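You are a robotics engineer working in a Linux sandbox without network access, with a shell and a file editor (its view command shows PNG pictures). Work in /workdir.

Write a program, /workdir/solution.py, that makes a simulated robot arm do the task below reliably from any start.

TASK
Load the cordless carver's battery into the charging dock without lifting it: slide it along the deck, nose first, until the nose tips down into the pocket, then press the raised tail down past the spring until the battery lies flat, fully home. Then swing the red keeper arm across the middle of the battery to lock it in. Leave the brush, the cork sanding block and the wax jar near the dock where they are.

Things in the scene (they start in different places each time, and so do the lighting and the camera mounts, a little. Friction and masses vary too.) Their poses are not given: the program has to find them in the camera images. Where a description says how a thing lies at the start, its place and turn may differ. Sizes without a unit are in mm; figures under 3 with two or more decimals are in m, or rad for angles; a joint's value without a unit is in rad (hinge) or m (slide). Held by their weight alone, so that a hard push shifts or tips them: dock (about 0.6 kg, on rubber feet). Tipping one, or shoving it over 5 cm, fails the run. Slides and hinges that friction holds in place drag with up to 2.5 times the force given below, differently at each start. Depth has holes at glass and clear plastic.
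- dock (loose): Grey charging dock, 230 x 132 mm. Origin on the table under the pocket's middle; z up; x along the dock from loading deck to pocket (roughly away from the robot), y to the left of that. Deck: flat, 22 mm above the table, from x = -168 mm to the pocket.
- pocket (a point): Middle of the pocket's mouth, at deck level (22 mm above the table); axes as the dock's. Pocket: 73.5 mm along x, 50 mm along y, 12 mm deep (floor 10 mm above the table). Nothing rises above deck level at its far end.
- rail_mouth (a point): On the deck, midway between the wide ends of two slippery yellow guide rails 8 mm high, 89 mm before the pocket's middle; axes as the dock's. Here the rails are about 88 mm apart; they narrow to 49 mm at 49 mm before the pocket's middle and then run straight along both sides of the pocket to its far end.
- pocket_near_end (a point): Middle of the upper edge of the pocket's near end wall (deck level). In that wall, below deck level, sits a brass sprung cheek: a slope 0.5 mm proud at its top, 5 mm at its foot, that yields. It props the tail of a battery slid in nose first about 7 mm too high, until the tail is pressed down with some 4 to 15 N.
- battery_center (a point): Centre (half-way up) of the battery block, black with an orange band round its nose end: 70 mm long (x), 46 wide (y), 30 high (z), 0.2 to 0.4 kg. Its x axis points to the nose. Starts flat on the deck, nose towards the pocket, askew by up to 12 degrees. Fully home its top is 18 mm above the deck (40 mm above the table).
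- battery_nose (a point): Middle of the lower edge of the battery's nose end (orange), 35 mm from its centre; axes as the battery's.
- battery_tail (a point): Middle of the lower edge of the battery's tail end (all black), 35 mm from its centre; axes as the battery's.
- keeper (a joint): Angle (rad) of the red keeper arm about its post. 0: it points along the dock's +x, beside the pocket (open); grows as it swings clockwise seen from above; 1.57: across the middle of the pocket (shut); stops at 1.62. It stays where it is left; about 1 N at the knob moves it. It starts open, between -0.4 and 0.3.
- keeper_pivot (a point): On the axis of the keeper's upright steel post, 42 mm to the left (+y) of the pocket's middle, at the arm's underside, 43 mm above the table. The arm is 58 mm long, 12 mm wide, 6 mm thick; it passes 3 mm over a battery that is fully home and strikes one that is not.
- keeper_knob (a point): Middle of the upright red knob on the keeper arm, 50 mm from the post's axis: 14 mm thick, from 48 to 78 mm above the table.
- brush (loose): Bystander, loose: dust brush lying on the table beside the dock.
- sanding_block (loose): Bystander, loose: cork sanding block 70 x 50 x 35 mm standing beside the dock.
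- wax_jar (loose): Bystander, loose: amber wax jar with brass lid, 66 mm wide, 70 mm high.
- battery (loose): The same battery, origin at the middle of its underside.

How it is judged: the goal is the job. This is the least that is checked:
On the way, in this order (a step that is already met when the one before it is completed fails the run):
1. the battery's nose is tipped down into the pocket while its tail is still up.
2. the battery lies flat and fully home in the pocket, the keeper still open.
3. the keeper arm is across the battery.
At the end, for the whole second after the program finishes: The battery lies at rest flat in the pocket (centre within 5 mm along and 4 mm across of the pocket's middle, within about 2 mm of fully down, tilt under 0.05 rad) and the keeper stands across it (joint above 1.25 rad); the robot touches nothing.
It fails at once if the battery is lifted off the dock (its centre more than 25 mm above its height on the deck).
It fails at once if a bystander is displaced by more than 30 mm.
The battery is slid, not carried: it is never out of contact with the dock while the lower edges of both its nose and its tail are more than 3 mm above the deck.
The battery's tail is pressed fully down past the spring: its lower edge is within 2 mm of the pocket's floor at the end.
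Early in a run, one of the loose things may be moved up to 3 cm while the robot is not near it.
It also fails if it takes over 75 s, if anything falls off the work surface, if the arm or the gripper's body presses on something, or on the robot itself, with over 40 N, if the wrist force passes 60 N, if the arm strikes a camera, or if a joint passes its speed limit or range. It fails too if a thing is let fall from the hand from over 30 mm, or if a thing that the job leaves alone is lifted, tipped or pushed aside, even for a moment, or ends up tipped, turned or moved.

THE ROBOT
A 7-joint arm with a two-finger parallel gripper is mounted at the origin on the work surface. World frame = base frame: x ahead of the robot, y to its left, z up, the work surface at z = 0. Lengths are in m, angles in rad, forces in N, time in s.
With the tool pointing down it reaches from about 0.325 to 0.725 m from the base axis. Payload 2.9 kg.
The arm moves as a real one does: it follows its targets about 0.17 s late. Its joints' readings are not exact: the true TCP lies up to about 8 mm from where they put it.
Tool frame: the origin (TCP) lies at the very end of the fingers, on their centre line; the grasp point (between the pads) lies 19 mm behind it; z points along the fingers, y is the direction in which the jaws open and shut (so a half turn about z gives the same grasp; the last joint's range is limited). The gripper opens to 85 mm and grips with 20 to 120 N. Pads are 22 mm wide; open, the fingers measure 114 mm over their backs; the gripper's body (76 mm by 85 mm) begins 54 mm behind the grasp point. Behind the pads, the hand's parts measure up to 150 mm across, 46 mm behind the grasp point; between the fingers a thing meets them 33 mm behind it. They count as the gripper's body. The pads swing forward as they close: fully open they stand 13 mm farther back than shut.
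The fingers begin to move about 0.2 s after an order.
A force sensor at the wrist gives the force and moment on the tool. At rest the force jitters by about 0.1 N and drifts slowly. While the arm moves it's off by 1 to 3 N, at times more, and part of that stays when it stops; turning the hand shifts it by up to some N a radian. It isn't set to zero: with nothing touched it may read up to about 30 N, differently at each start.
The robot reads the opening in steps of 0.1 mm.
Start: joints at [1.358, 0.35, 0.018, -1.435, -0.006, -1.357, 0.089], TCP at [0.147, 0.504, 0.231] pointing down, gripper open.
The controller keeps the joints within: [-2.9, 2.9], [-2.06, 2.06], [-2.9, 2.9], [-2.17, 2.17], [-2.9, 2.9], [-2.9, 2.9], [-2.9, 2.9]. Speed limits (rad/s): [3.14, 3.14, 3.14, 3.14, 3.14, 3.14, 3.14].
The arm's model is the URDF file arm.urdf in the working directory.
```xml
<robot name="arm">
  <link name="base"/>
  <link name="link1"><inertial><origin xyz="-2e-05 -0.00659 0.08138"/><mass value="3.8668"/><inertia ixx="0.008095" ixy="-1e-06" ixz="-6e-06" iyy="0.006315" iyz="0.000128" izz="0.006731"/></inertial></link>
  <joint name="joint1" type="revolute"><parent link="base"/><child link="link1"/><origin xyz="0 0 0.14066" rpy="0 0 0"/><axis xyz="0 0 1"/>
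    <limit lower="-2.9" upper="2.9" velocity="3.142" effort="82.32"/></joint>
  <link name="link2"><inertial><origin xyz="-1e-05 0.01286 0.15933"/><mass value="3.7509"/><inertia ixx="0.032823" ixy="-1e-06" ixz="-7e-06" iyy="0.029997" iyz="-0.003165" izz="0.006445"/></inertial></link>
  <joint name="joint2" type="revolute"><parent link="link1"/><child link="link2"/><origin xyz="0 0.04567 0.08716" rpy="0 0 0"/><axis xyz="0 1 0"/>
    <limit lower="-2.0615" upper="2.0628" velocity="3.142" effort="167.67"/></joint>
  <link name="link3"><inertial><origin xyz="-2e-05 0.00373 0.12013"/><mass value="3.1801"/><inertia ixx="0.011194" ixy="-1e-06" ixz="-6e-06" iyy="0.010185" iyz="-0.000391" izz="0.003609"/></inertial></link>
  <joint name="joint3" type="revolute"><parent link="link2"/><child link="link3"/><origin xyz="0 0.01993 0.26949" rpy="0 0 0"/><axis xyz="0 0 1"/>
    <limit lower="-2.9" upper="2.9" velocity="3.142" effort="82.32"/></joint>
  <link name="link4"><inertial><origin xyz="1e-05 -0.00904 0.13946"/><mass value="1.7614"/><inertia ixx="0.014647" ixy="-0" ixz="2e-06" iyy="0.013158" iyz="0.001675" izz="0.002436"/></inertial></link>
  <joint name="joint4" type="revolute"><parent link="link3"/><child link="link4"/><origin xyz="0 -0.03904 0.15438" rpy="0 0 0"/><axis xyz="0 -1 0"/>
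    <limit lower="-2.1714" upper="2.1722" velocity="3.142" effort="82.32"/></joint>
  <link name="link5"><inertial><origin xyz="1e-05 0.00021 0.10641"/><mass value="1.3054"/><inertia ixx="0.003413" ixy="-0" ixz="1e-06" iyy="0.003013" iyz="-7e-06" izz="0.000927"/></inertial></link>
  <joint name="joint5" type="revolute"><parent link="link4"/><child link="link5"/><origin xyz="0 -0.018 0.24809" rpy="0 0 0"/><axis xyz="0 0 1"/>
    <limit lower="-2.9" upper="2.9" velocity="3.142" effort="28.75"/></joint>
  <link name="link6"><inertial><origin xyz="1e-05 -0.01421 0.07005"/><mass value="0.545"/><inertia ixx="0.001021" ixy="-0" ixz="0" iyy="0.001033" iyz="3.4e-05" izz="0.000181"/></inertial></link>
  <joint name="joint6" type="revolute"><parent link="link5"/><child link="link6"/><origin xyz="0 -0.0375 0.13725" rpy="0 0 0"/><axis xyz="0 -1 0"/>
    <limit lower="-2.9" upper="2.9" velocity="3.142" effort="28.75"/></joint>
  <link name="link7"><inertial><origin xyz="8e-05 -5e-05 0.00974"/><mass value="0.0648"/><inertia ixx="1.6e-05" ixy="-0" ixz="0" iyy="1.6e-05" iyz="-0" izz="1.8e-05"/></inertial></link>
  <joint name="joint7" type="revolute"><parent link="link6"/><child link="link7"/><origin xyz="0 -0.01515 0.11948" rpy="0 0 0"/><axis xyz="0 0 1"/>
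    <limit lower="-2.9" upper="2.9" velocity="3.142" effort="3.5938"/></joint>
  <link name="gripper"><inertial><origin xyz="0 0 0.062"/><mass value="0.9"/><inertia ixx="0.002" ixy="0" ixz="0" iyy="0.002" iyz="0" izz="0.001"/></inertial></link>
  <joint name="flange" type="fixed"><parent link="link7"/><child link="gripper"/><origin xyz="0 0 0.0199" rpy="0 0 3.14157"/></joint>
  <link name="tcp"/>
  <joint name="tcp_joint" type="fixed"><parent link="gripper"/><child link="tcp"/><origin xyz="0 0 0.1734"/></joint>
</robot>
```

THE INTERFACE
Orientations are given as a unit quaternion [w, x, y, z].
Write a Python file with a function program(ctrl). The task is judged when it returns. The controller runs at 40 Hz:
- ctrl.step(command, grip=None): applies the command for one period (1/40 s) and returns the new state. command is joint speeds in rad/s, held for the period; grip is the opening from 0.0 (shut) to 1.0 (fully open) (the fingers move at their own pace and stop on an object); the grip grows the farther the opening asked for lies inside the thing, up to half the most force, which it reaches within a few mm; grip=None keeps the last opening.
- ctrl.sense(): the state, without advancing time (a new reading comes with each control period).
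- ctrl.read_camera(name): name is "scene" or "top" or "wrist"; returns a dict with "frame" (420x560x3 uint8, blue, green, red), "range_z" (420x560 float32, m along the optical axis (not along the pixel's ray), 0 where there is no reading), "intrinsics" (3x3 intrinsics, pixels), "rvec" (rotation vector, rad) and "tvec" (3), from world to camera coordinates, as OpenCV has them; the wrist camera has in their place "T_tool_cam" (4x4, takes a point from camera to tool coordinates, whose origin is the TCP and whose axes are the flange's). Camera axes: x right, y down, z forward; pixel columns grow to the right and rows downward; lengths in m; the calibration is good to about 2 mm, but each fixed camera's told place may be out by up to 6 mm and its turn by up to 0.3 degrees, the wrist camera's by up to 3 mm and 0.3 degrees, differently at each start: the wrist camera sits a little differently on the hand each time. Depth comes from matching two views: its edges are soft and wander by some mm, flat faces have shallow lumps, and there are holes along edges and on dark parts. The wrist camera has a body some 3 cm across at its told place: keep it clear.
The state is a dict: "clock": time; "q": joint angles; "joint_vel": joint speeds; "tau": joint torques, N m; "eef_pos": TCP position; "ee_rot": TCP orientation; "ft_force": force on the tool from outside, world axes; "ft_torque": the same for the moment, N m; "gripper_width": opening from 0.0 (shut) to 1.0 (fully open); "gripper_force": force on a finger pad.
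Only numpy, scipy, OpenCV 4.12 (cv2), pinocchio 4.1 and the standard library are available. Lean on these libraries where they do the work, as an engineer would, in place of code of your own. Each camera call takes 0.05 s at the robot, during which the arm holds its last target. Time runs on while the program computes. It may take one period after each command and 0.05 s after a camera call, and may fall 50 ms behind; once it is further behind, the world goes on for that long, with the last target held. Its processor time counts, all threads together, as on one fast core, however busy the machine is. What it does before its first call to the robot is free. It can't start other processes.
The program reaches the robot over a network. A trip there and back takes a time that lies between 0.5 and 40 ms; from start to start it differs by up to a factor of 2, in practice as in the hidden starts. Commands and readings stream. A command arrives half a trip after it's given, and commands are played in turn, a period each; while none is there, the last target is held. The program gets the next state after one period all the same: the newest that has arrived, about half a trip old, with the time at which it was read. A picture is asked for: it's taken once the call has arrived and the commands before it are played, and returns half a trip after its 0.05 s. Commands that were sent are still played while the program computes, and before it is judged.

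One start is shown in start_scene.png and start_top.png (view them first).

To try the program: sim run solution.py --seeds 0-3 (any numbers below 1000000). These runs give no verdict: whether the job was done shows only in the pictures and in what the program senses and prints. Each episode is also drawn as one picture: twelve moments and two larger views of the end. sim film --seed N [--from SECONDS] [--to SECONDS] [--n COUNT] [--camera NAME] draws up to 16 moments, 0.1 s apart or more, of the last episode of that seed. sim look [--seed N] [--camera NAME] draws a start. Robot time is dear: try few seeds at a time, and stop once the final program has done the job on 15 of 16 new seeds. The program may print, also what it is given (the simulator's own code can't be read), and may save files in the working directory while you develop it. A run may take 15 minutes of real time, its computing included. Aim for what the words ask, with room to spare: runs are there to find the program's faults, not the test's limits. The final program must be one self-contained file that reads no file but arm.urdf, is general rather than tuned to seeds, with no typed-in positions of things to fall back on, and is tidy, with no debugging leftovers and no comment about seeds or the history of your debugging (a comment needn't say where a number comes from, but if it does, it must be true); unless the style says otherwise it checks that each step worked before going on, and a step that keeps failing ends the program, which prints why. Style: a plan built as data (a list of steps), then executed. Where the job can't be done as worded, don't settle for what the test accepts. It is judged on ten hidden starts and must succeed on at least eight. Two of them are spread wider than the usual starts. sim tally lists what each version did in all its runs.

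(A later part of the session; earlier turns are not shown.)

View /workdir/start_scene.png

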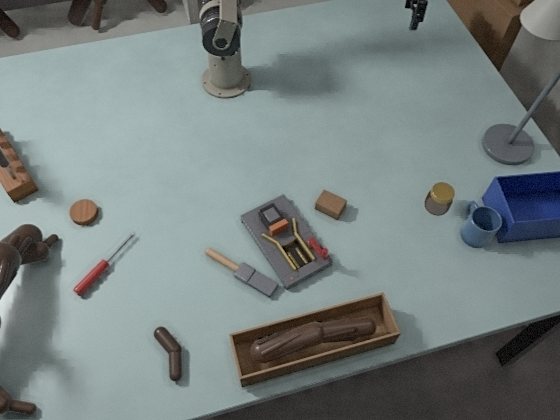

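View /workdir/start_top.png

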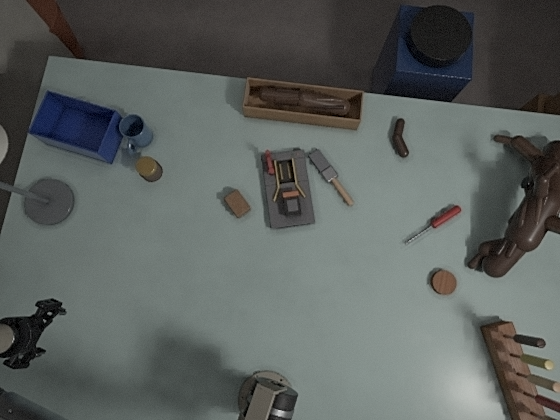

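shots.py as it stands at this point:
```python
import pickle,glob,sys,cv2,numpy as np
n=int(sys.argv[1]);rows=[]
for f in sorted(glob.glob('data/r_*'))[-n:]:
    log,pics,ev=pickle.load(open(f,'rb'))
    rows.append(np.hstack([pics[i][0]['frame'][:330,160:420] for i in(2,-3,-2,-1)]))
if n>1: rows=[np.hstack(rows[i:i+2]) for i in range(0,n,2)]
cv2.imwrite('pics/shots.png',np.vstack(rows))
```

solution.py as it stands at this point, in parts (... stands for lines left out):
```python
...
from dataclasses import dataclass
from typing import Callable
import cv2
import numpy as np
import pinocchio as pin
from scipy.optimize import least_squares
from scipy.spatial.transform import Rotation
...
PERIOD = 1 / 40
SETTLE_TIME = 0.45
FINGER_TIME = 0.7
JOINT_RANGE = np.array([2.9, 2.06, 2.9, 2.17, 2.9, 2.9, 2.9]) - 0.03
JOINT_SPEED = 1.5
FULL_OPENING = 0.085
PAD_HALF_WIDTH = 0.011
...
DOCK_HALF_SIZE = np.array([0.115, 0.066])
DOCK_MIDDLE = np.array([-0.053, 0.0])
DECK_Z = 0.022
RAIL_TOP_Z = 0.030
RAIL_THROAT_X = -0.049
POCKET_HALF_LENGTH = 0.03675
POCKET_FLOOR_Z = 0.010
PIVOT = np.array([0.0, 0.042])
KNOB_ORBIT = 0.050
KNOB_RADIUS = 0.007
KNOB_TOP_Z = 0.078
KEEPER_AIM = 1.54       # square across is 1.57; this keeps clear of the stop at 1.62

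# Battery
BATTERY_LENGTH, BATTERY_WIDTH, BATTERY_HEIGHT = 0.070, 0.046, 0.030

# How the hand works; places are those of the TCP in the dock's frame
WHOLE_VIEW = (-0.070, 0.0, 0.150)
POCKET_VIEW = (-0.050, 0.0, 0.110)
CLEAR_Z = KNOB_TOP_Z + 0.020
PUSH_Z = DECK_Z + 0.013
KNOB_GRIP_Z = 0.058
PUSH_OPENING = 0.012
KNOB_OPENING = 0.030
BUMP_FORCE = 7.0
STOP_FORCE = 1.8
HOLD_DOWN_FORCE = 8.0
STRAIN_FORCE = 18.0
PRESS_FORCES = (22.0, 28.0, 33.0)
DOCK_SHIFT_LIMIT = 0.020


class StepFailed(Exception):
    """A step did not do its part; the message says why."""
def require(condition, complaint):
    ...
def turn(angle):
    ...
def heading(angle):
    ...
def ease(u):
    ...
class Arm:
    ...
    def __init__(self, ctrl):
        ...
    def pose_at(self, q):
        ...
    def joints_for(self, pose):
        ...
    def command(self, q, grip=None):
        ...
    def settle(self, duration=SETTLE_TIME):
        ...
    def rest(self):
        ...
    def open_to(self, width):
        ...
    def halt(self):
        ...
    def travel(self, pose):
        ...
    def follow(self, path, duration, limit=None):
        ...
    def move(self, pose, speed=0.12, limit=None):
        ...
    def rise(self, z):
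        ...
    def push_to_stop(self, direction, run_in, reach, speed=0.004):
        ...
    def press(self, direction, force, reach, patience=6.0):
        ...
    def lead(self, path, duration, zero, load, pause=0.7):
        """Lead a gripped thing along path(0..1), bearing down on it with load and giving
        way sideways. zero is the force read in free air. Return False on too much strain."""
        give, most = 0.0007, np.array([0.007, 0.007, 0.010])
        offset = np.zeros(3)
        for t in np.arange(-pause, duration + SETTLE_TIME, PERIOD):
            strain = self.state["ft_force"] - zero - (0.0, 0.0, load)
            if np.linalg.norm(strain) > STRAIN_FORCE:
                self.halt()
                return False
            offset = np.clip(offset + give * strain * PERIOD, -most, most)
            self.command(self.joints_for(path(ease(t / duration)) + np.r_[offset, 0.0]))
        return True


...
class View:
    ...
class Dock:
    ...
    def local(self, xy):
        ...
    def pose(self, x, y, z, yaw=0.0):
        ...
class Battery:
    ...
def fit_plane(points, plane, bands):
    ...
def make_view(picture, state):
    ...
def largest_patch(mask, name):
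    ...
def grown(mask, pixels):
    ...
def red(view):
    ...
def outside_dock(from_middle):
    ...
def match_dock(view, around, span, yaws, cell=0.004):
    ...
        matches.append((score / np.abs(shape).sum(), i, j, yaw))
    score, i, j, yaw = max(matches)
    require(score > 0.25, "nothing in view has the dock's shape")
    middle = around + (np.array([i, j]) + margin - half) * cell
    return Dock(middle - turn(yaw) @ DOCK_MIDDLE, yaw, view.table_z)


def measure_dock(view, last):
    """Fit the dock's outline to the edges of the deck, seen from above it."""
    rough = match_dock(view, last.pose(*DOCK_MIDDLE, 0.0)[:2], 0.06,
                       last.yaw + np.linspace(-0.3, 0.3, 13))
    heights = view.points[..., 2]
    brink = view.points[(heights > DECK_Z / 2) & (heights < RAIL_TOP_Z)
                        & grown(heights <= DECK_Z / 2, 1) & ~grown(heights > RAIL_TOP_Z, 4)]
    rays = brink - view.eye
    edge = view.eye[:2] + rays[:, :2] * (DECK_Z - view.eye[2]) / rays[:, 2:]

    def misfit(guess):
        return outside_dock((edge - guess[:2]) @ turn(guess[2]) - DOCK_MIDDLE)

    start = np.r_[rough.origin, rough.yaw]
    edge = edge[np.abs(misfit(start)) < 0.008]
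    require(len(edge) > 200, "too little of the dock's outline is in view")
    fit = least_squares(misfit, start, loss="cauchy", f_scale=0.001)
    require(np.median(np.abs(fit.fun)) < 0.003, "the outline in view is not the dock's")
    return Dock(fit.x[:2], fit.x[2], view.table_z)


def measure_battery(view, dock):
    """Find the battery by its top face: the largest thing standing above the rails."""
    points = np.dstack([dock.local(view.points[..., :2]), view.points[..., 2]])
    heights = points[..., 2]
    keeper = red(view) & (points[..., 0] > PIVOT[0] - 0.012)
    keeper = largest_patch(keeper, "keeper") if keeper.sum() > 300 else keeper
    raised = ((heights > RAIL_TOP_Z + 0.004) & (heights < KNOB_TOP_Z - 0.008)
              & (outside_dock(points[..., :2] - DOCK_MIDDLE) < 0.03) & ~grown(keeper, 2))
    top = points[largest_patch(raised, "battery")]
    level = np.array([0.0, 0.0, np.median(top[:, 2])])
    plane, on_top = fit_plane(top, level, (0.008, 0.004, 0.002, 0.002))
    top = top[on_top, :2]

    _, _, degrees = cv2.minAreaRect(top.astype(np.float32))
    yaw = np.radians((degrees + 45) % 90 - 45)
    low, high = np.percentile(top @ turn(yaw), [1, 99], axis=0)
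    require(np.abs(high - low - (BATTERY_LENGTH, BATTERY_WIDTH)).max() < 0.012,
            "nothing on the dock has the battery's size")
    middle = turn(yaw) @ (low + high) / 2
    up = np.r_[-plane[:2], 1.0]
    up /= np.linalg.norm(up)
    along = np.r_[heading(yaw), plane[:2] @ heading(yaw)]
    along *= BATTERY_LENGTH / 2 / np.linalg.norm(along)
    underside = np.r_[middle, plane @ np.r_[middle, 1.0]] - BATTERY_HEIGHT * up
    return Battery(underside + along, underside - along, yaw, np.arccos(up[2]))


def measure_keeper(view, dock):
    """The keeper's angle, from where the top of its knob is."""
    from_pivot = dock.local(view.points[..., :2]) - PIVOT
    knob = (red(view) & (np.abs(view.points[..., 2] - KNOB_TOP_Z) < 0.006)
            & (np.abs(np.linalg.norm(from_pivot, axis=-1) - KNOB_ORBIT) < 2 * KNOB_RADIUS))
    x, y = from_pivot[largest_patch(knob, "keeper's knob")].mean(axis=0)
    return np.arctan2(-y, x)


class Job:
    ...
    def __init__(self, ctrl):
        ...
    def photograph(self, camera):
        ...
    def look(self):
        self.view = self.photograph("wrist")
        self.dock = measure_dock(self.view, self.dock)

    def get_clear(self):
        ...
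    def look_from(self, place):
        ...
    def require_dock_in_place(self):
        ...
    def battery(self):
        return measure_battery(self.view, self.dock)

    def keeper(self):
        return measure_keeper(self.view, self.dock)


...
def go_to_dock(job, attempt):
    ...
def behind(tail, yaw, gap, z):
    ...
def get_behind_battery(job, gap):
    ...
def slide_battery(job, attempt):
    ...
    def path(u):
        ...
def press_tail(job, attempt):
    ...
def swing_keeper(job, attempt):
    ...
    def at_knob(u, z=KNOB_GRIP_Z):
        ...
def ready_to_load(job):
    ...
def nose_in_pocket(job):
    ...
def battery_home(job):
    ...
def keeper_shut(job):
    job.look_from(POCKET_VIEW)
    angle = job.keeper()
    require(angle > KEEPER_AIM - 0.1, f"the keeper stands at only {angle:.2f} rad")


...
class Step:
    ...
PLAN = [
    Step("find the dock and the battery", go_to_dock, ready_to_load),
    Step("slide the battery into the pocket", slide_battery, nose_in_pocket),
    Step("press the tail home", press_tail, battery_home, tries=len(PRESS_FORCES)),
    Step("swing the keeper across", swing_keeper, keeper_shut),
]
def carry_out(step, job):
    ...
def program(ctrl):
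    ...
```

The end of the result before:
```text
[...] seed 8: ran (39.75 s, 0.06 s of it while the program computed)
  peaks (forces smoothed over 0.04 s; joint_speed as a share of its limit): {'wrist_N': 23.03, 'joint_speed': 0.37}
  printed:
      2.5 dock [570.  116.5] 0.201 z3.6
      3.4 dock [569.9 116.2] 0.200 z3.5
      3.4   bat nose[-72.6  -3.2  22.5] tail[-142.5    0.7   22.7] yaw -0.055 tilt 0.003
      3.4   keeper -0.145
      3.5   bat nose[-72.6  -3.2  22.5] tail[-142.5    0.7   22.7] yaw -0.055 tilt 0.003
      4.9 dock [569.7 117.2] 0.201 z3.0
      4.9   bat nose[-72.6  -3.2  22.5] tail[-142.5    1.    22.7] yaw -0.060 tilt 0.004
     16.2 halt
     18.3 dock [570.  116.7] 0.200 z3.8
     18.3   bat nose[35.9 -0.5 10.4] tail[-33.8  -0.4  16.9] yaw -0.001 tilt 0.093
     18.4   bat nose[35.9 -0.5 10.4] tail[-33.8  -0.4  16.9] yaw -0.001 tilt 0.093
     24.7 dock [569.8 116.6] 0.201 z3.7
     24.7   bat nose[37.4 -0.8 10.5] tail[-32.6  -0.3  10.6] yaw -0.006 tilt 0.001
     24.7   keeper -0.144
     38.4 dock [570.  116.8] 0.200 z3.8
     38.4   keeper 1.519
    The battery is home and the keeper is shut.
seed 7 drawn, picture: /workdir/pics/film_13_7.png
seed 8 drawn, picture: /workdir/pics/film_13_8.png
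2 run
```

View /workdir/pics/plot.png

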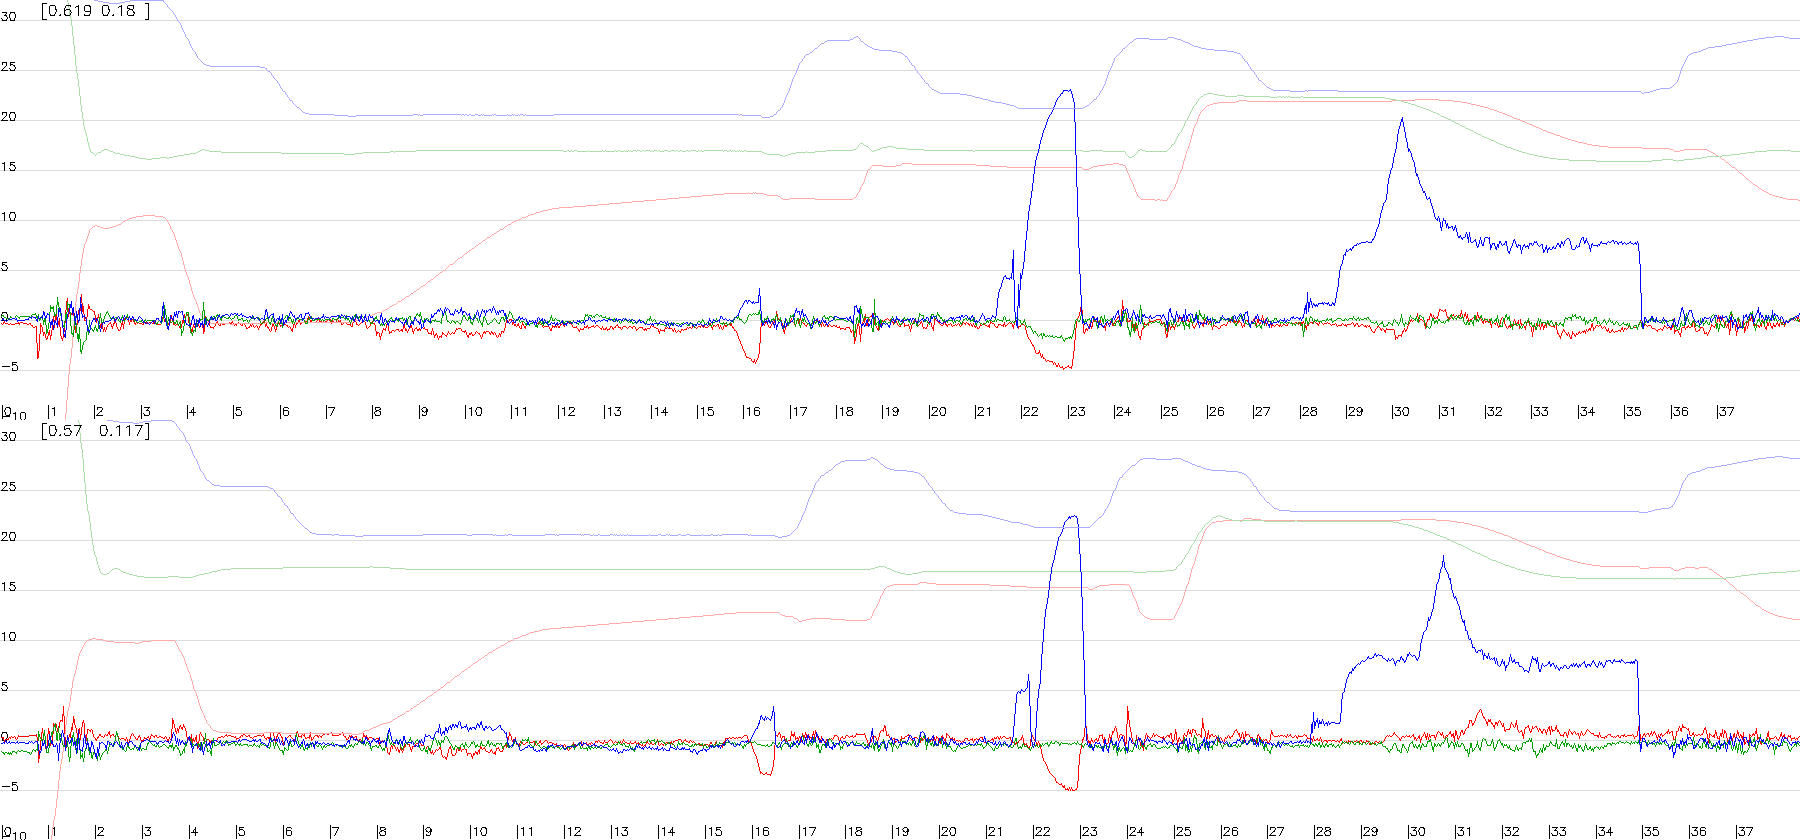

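```bash
cd /workdir; sed -i 's/^HOLD_DOWN_FORCE = 8.0/HOLD_DOWN_FORCE = 7.0/; s/^STRAIN_FORCE = 18.0/STRAIN_FORCE = 22.0/; s/^KEEPER_AIM = 1.54/KEEPER_AIM = 1.56/; s/KEEPER_AIM - 0.1,/KEEPER_AIM - 0.12,/; s/give, most = 0.0007/give, most = 0.0008/' solution.py
cat > summ.py <<'E'
import pickle,glob,sys,numpy as np,cv2,solution as S
np.set_printoptions(precision=1,suppress=True)
for f in sorted(glob.glob('data/r_*'))[-int(sys.argv[1]):]:
    log,pics,ev=pickle.load(open(f,'rb'))
    D=[S.Dock(**e[2]) for e in ev if e[1]=='measure_dock'];B=[e[2] for e in ev if e[1]=='measure_battery'];K=[e[2] for e in ev if e[1]=='measure_keeper']
    v0=S.make_view(*pics[0]);k=S.match_dock(v0,np.array([.5,0]),.4,np.linspace(-1.4,1.4,41))
    L=k.local(v0.points[...,:2]);m=(v0.points[...,2]>.042)&(L[...,0]<-.04)&(S.outside_dock(L-S.DOCK_MIDDLE)<0);b0=v0.points[m][:,:2].mean(0)
    b1=D[2].pose(*(B[2]['nose']+B[2]['tail'])/2)[:2]
    v=S.make_view(*pics[-1]);L=D[-1].local(v.points[...,:2]);at=lambda x:(abs(L[...,0]-x)<.004)&(abs(L[...,1])<.015)
    print('dock',D[2].origin*1e3,'%.2f'%D[2].yaw,'vs top',(D[2].origin-k.origin)*1e3,'bat',(b1-b0)*1e3,'shift %.1f'%(1e3*np.linalg.norm(D[-1].origin-D[1].origin)),
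      'propped %.1f'%(B[-2]['tail'][2]*1e3-10),'centre',(B[-1]['nose']+B[-1]['tail'])*500,'endtop',np.array([np.nanmedian(v.points[at(x)][:,2]) for x in(-.026,.028)])*1e3,'keeper %.2f>%.2f'%(K[0],K[-1]),'hue',np.median(v.hsv[at(.028)][:,0]))
E
cat solution.py wrap.py > dbg.py; sim run dbg.py --seeds 100-105 > a.log; grep -Ev ' (dock|bat|keeper) [\[n0-9-]' a.log; python summ.py 6; python shots.py 6
```

View /workdir/pics/shots.png

```text
seed 100: ran (40.68 s, 0.07 s of it while the program computed)
  peaks (forces smoothed over 0.04 s; joint_speed as a share of its limit): {'wrist_N': 23.4, 'joint_speed': 0.37}
  printed:
     17.3 halt
    The battery is home and the keeper is shut.
seed 101: ran (40.5 s, 0.12 s of it while the program computed)
  peaks (forces smoothed over 0.04 s; joint_speed as a share of its limit): {'wrist_N': 22.85, 'joint_speed': 0.37}
  printed:
     16.7 halt
    The battery is home and the keeper is shut.
seed 102: ran (39.7 s, 0.11 s of it while the program computed)
  peaks (forces smoothed over 0.04 s; joint_speed as a share of its limit): {'wrist_N': 23.05, 'joint_speed': 0.37}
  printed:
     15.9 halt
    The battery is home and the keeper is shut.
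seed 103: ran (41.31 s, 0.12 s of it while the program computed)
  peaks (forces smoothed over 0.04 s; joint_speed as a share of its limit): {'wrist_N': 23.33, 'joint_speed': 0.38}
  printed:
     17.1 halt
    The battery is home and the keeper is shut.
seed 104: ran (40.38 s)
  peaks (forces smoothed over 0.04 s; joint_speed as a share of its limit): {'wrist_N': 23.15, 'joint_speed': 0.37}
  printed:
     16.7 halt
    The battery is home and the keeper is shut.
seed 105: ran (39.29 s)
  peaks (forces smoothed over 0.04 s; joint_speed as a share of its limit): {'wrist_N': 23.12, 'joint_speed': 0.37}
  printed:
     15.8 halt
    The battery is home and the keeper is shut.
seed 100 drawn, picture: /workdir/pics/film_19_100.png
seed 101 drawn, picture: /workdir/pics/film_19_101.png
seed 102 drawn, picture: /workdir/pics/film_19_102.png
seed 103 drawn, picture: /workdir/pics/film_19_103.png
seed 104 drawn, picture: /workdir/pics/film_19_104.png
seed 105 drawn, picture: /workdir/pics/film_19_105.png
6 run
dock [655.1  77.7] 0.07 vs top [ 2.2 -2. ] bat [ 1.9 -2.3] shift 0.1 propped 6.7 centre [ 2.4  0.7 10.4] endtop [40.3 40.4] keeper -0.07>1.58 hue 9.0
dock [633.  -32.5] -0.14 vs top [ 0.5 -9.1] bat [ 3.1 -5.3] shift 0.2 propped 6.2 centre [ 2.8 -0.3 10.2] endtop [200.8  40.2] keeper -0.19>1.53 hue 8.0
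dock [ 610.7 -143.7] -0.11 vs top [2.2 7.7] bat [2.1 4.2] shift 0.3 propped 6.9 centre [ 2.3 -0.8 10.5] endtop [40.3 40.5] keeper 0.07>1.55 hue 9.0
dock [ 621.9 -108.6] 0.25 vs top [  3.  -15.3] bat [  3.7 -17.2] shift 0.6 propped 6.9 centre [ 2.4 -1.4 10.4] endtop [40.1 40.3] keeper -0.23>1.53 hue 10.0
dock [601.4  -2.6] -0.26 vs top [ 6.4 -4. ] bat [ 7.2 -2.4] shift 0.3 propped 6.6 centre [ 2.7  0.2 10.3] endtop [40.1 40.3] keeper -0.07>1.52 hue 9.0
dock [614.4  97.6] 0.01 vs top [ -2.6 -10.4] bat [ -1.5 -12.2] shift 0.2 propped 6.7 centre [ 2.6  0.4 10.3] endtop [40.2 40.2] keeper 0.05>1.56 hue 8.0
```

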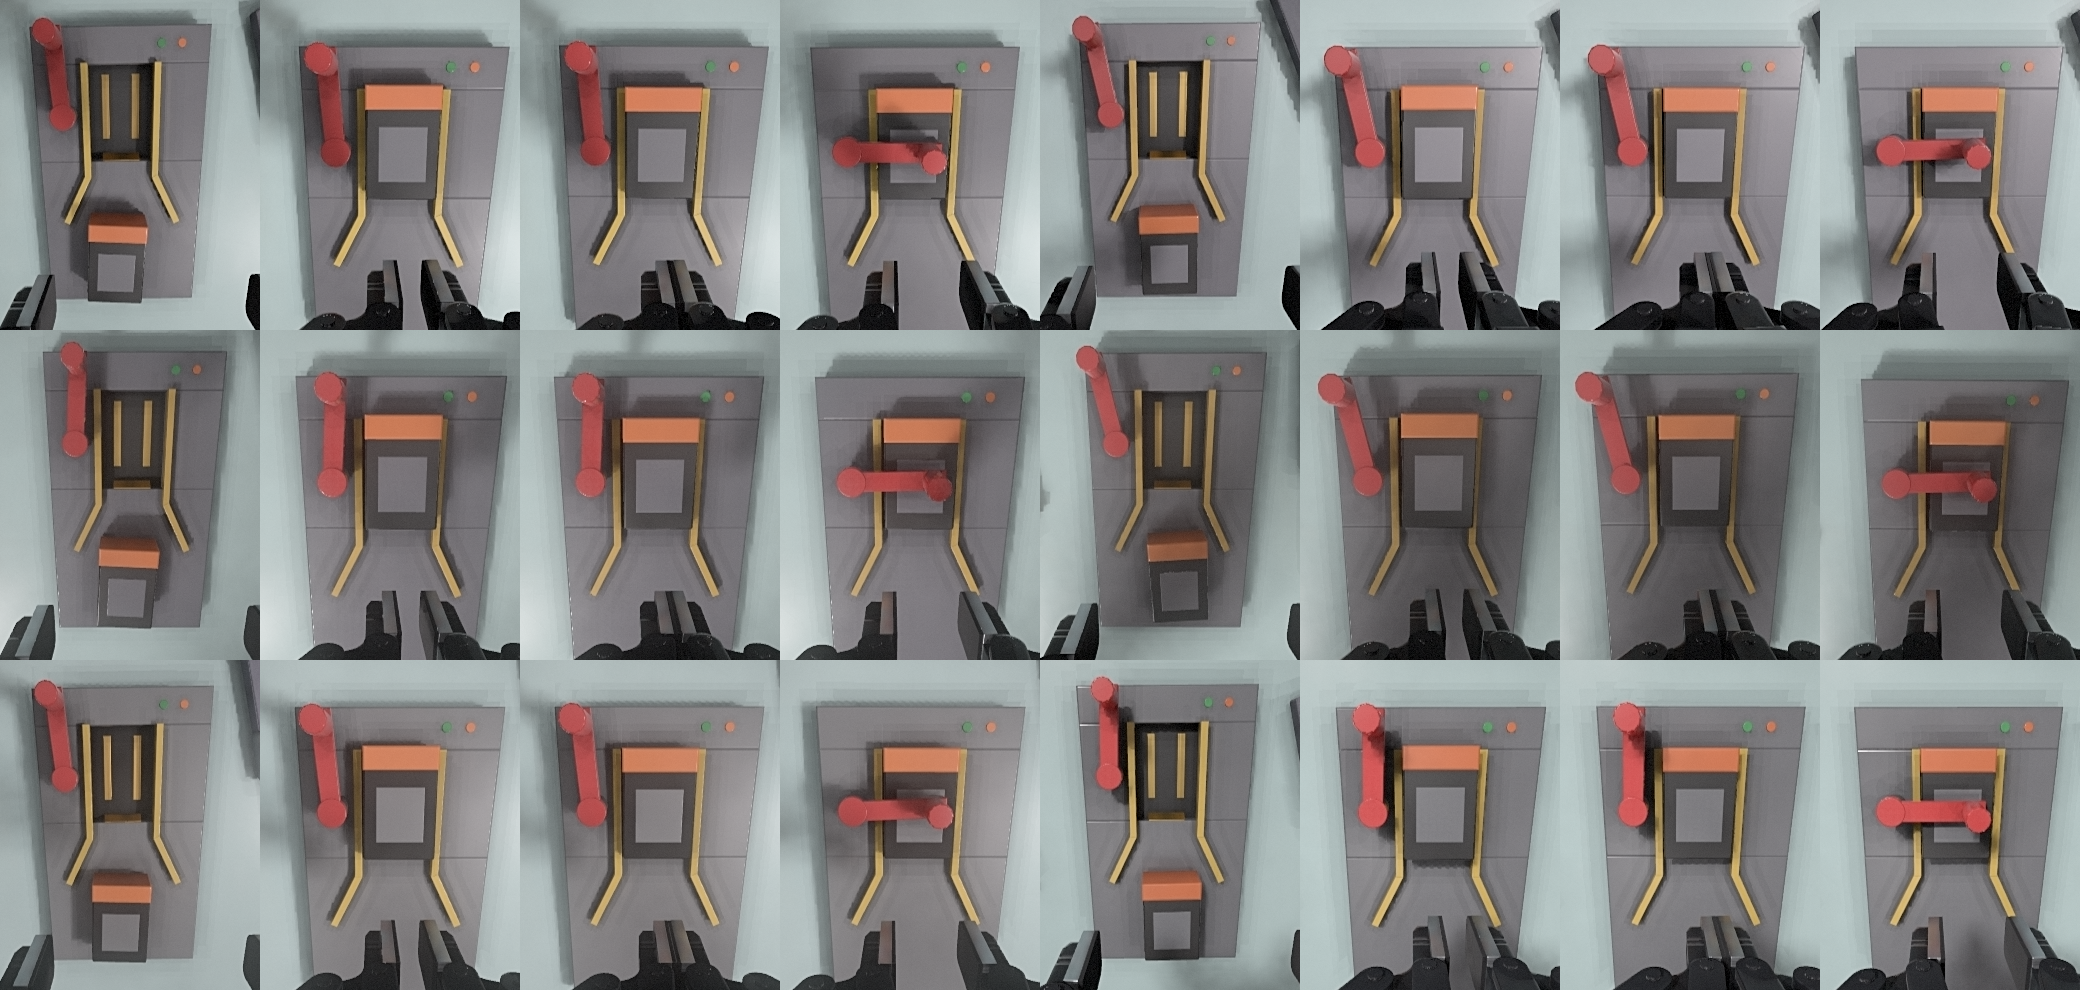

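```bash
cd /workdir; sed -i 's/(abs(L\[...,1\])<.015)/(abs(L[...,1])<.015)\&(v.points[...,2]<.1)/' summ.py
sim run dbg.py --seeds 106-110 > b.log; grep -E 'ran|peaks|fail|Stop|stop|home' b.log; python summ.py 11; sim run solution.py --seeds 111-115
```

```text
seed 106: ran (39.08 s, 0.07 s of it while the program computed)
  peaks (forces smoothed over 0.04 s; joint_speed as a share of its limit): {'wrist_N': 23.17, 'joint_speed': 0.37}
    The battery is home and the keeper is shut.
seed 107: ran (39.49 s, 0.07 s of it while the program computed)
  peaks (forces smoothed over 0.04 s; joint_speed as a share of its limit): {'wrist_N': 23.32, 'joint_speed': 0.37}
    The battery is home and the keeper is shut.
seed 108: ran (40.86 s, 0.07 s of it while the program computed)
  peaks (forces smoothed over 0.04 s; joint_speed as a share of its limit): {'wrist_N': 23.37, 'joint_speed': 0.37}
    The battery is home and the keeper is shut.
seed 109: ran (39.53 s, 0.07 s of it while the program computed)
  peaks (forces smoothed over 0.04 s; joint_speed as a share of its limit): {'wrist_N': 23.13, 'joint_speed': 0.37}
    The battery is home and the keeper is shut.
seed 110: ran (41.13 s, 0.05 s of it while the program computed)
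  peaks (forces smoothed over 0.04 s; joint_speed as a share of its limit): {'wrist_N': 22.11, 'joint_speed': 0.37}
    The battery is home and the keeper is shut.
dock [655.1  77.7] 0.07 vs top [ 2.2 -2. ] bat [ 1.9 -2.3] shift 0.1 propped 6.7 centre [ 2.4  0.7 10.4] endtop [40.3 40.4] keeper -0.07>1.58 hue 9.0
dock [633.  -32.5] -0.14 vs top [ 0.5 -9.1] bat [ 3.1 -5.3] shift 0.2 propped 6.2 centre [ 2.8 -0.3 10.2] endtop [40.1 40.2] keeper -0.19>1.53 hue 8.0
dock [ 610.7 -143.7] -0.11 vs top [2.2 7.7] bat [2.1 4.2] shift 0.3 propped 6.9 centre [ 2.3 -0.8 10.5] endtop [40.3 40.5] keeper 0.07>1.55 hue 9.0
dock [ 621.9 -108.6] 0.25 vs top [  3.  -15.3] bat [  3.7 -17.2] shift 0.6 propped 6.9 centre [ 2.4 -1.4 10.4] endtop [40.1 40.3] keeper -0.23>1.53 hue 10.0
dock [601.4  -2.6] -0.26 vs top [ 6.4 -4. ] bat [ 7.2 -2.4] shift 0.3 propped 6.6 centre [ 2.7  0.2 10.3] endtop [40.1 40.3] keeper -0.07>1.52 hue 9.0
dock [614.4  97.6] 0.01 vs top [ -2.6 -10.4] bat [ -1.5 -12.2] shift 0.2 propped 6.7 centre [ 2.6  0.4 10.3] endtop [40.2 40.2] keeper 0.05>1.56 hue 8.0
dock [596.4 166.1] -0.12 vs top [3.9 5.5] bat [8.2 6. ] shift 0.3 propped 6.7 centre [ 2.5  0.9 10.4] endtop [40.3 40.3] keeper -0.04>1.55 hue 9.0
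dock [639.   86.1] -0.21 vs top [-0.8  5.2] bat [0.8 5. ] shift 0.1 propped 6.9 centre [ 2.4  1.4 10.4] endtop [40.3 40.4] keeper -0.02>1.54 hue 9.0
dock [654.1 -74.9] -0.11 vs top [1.3 0.8] bat [ 3.1 -1. ] shift 0.2 propped 6.6 centre [ 2.4 -0.3 10.4] endtop [40.3 40.4] keeper -0.15>1.56 hue 10.0
dock [627.  -74.9] -0.03 vs top [2.  1.1] bat [2.7 1. ] shift 0.6 propped 6.2 centre [ 3.  -1.4 10.3] endtop [40.1 40.3] keeper 0.23>1.55 hue 8.0
dock [630.3  48.9] 0.32 vs top [11.4 -1.8] bat [11.3 -1. ] shift 0.3 propped 6.9 centre [ 2.2 -1.2 10.4] endtop [40.1 40.4] keeper -0.35>1.55 hue 10.0
seed 111: ran (40.98 s, 0.07 s of it while the program computed)
  peaks (forces smoothed over 0.04 s; joint_speed as a share of its limit): {'wrist_N': 22.65, 'joint_speed': 0.37}
  printed:
    The battery is home and the keeper is shut.
seed 112: ran (40.43 s, 0.07 s of it while the program computed)
  peaks (forces smoothed over 0.04 s; joint_speed as a share of its limit): {'wrist_N': 23.22, 'joint_speed': 0.36}
  printed:
    The battery is home and the keeper is shut.
seed 113: ran (38.66 s, 0.06 s of it while the program computed)
  peaks (forces smoothed over 0.04 s; joint_speed as a share of its limit): {'wrist_N': 23.01, 'joint_speed': 0.37}
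  printed:
    The battery is home and the keeper is shut.
seed 114: ran (40.14 s, 0.07 s of it while the program computed)
  peaks (forces smoothed over 0.04 s; joint_speed as a share of its limit): {'wrist_N': 22.76, 'joint_speed': 0.37}
  printed:
    The battery is home and the keeper is shut.
seed 115: ran (40.58 s)
  peaks (forces smoothed over 0.04 s; joint_speed as a share of its limit): {'wrist_N': 23.12, 'joint_speed': 0.37}
  printed:
    The battery is home and the keeper is shut.
seed 111 drawn, picture: /workdir/pics/film_29_111.png
seed 112 drawn, picture: /workdir/pics/film_29_112.png
seed 113 drawn, picture: /workdir/pics/film_29_113.png
seed 114 drawn, picture: /workdir/pics/film_29_114.png
seed 115 drawn, picture: /workdir/pics/film_29_115.png
5 run
```

```bash
cd /workdir; python - <<'E'
import cv2,glob,numpy as np
t=[]
for s in range(100,116):
    im=cv2.imread(glob.glob(f'pics/film_*_{s}.png')[0])
    c=lambda a:cv2.resize(a[70:200,70:260],(292,200),interpolation=cv2.INTER_CUBIC)
    x=np.hstack([c(im[:225,:300]),c(im[450:675,900:]),cv2.resize(im[675:,:600],(267,200))]);cv2.putText(x,str(s),(4,16),0,.6,(0,255,255),2);t.append(x)
cv2.imwrite('pics/all.png',np.vstack([np.hstack(t[i:i+2]) for i in range(0,16,2)]))
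E
sim tally; grep -nE 'seed|pickle|open\(|print' solution.py
```

View /workdir/pics/all.png

```text
version 1, probe0.py: 2 runs, on seeds 0-1; peak wrist force 0 N, highest fall 0 mm, largest shift of a thing to be left alone 0 mm
version 2, probe1.py: 2 runs, on seeds 2-3; peak wrist force 0 N, highest fall 0 mm, largest shift of a thing to be left alone 0 mm
version 3, probe1.py: 2 runs, on seeds 2-3; peak wrist force 2 N, highest fall 0 mm, largest shift of a thing to be left alone 0 mm
version 4, dbg.py: 1 runs, on seeds 2; peak wrist force 23 N, highest fall 0 mm, largest shift of a thing to be left alone 0 mm
version 5, dbg.py: 4 runs, on seeds 4-7; peak wrist force 24 N, highest fall 0 mm, largest shift of a thing to be left alone 100 mm
version 6, dbg.py: 2 runs, on seeds 7-8; peak wrist force 23 N, highest fall 0 mm, largest shift of a thing to be left alone 0 mm
version 7, dbg.py: 11 runs, on seeds 100-110; peak wrist force 23 N, highest fall 0 mm, largest shift of a thing to be left alone 0 mm
version 8, solution.py as it stands: 5 runs, on seeds 111-115; peak wrist force 23 N, highest fall 0 mm, largest shift of a thing to be left alone 0 mm
591:            print(f"{step.name}: try {attempt + 1} failed: {reason}")
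600:            print(f"Stopped: could not {step.name}.")
602:    print("The battery is home and the keeper is shut.")
```

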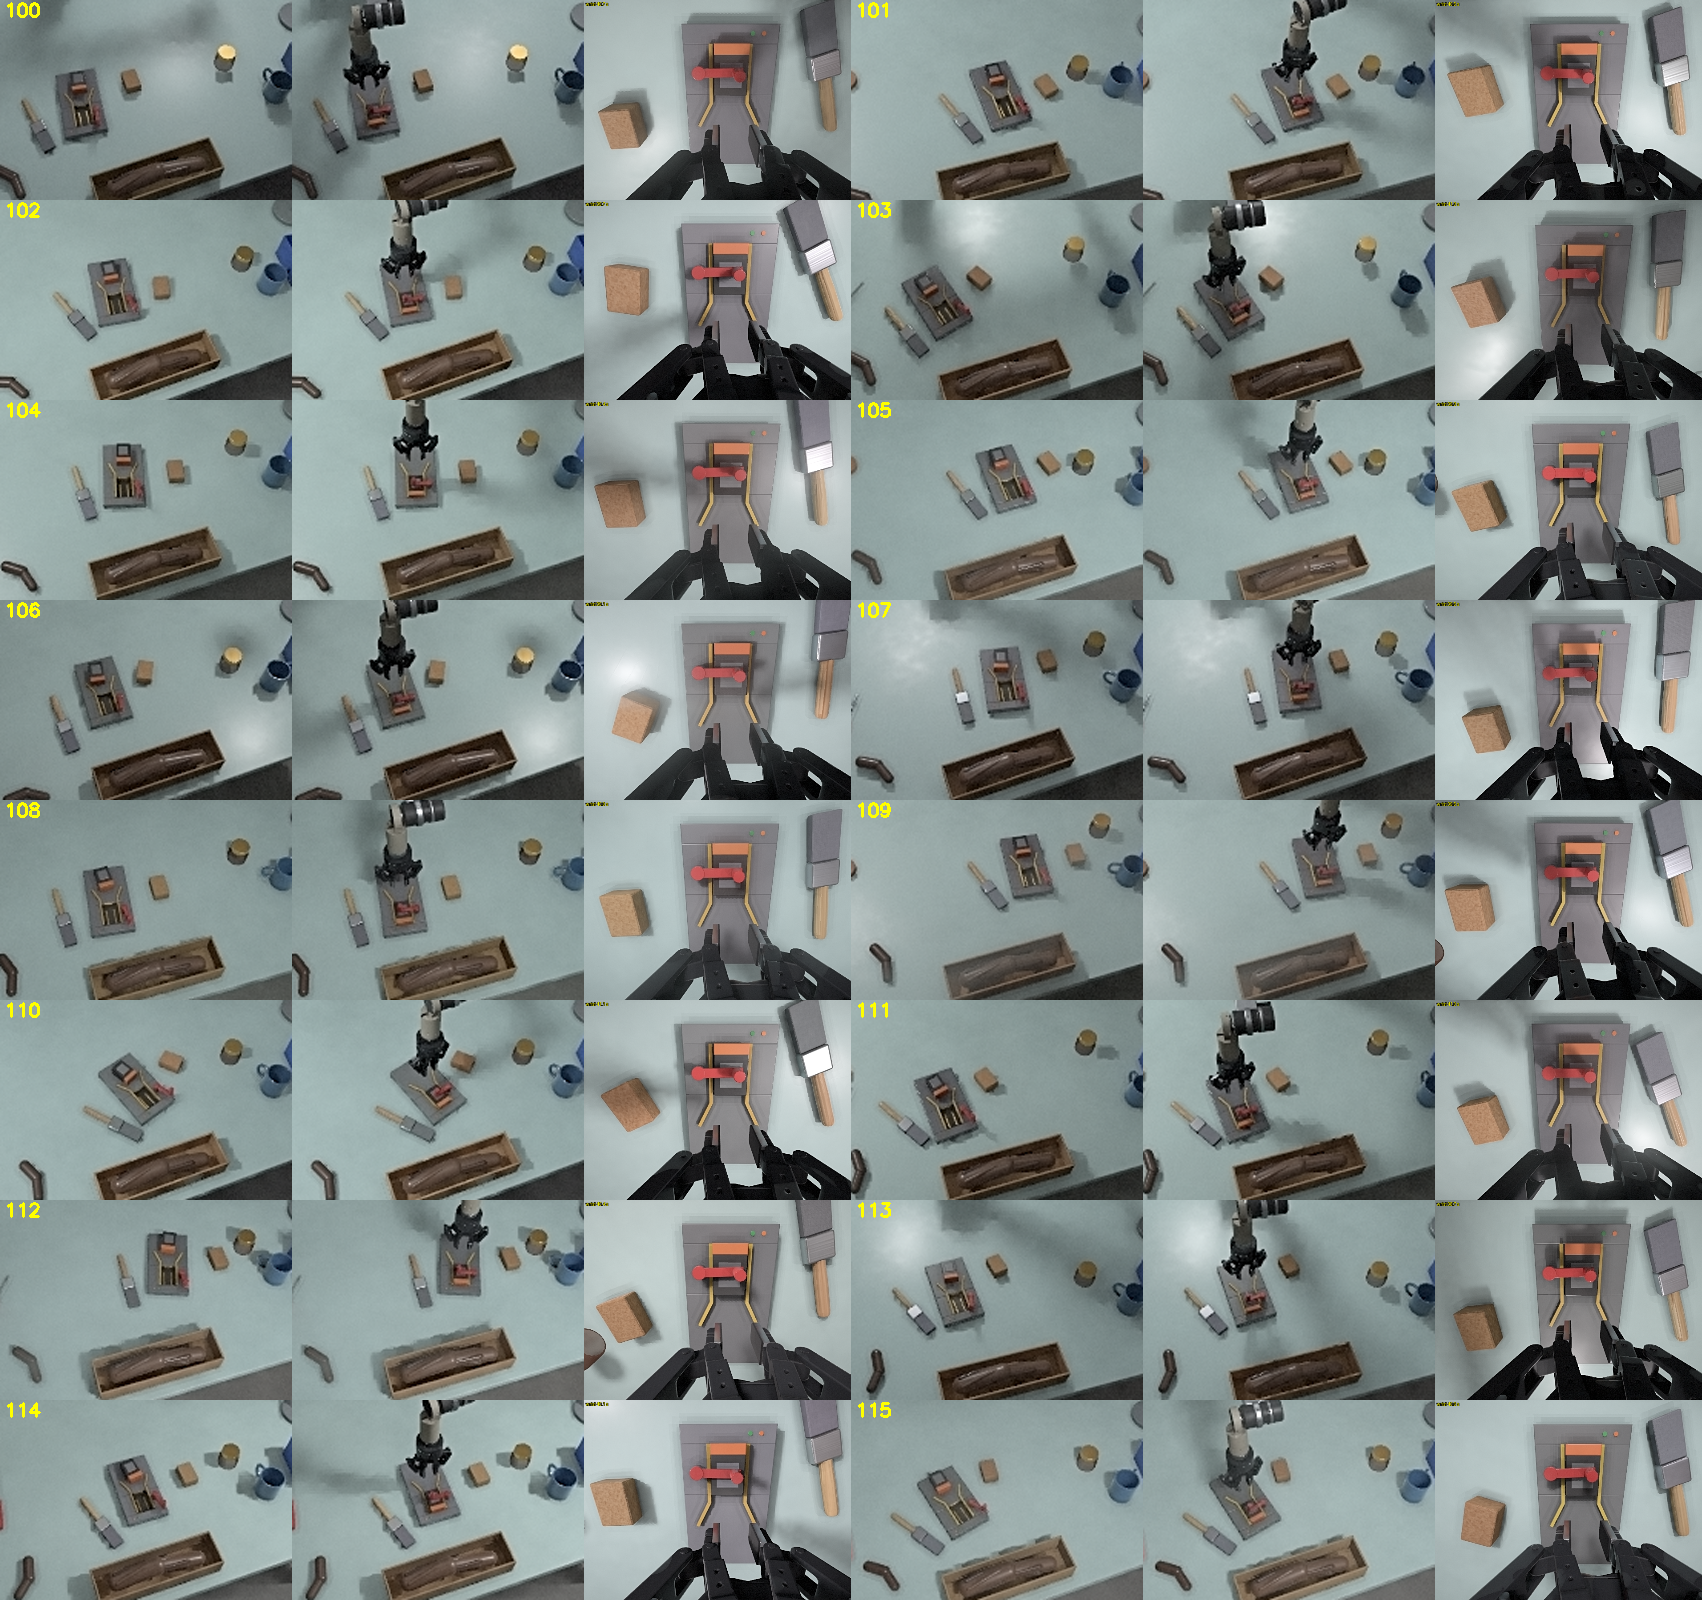

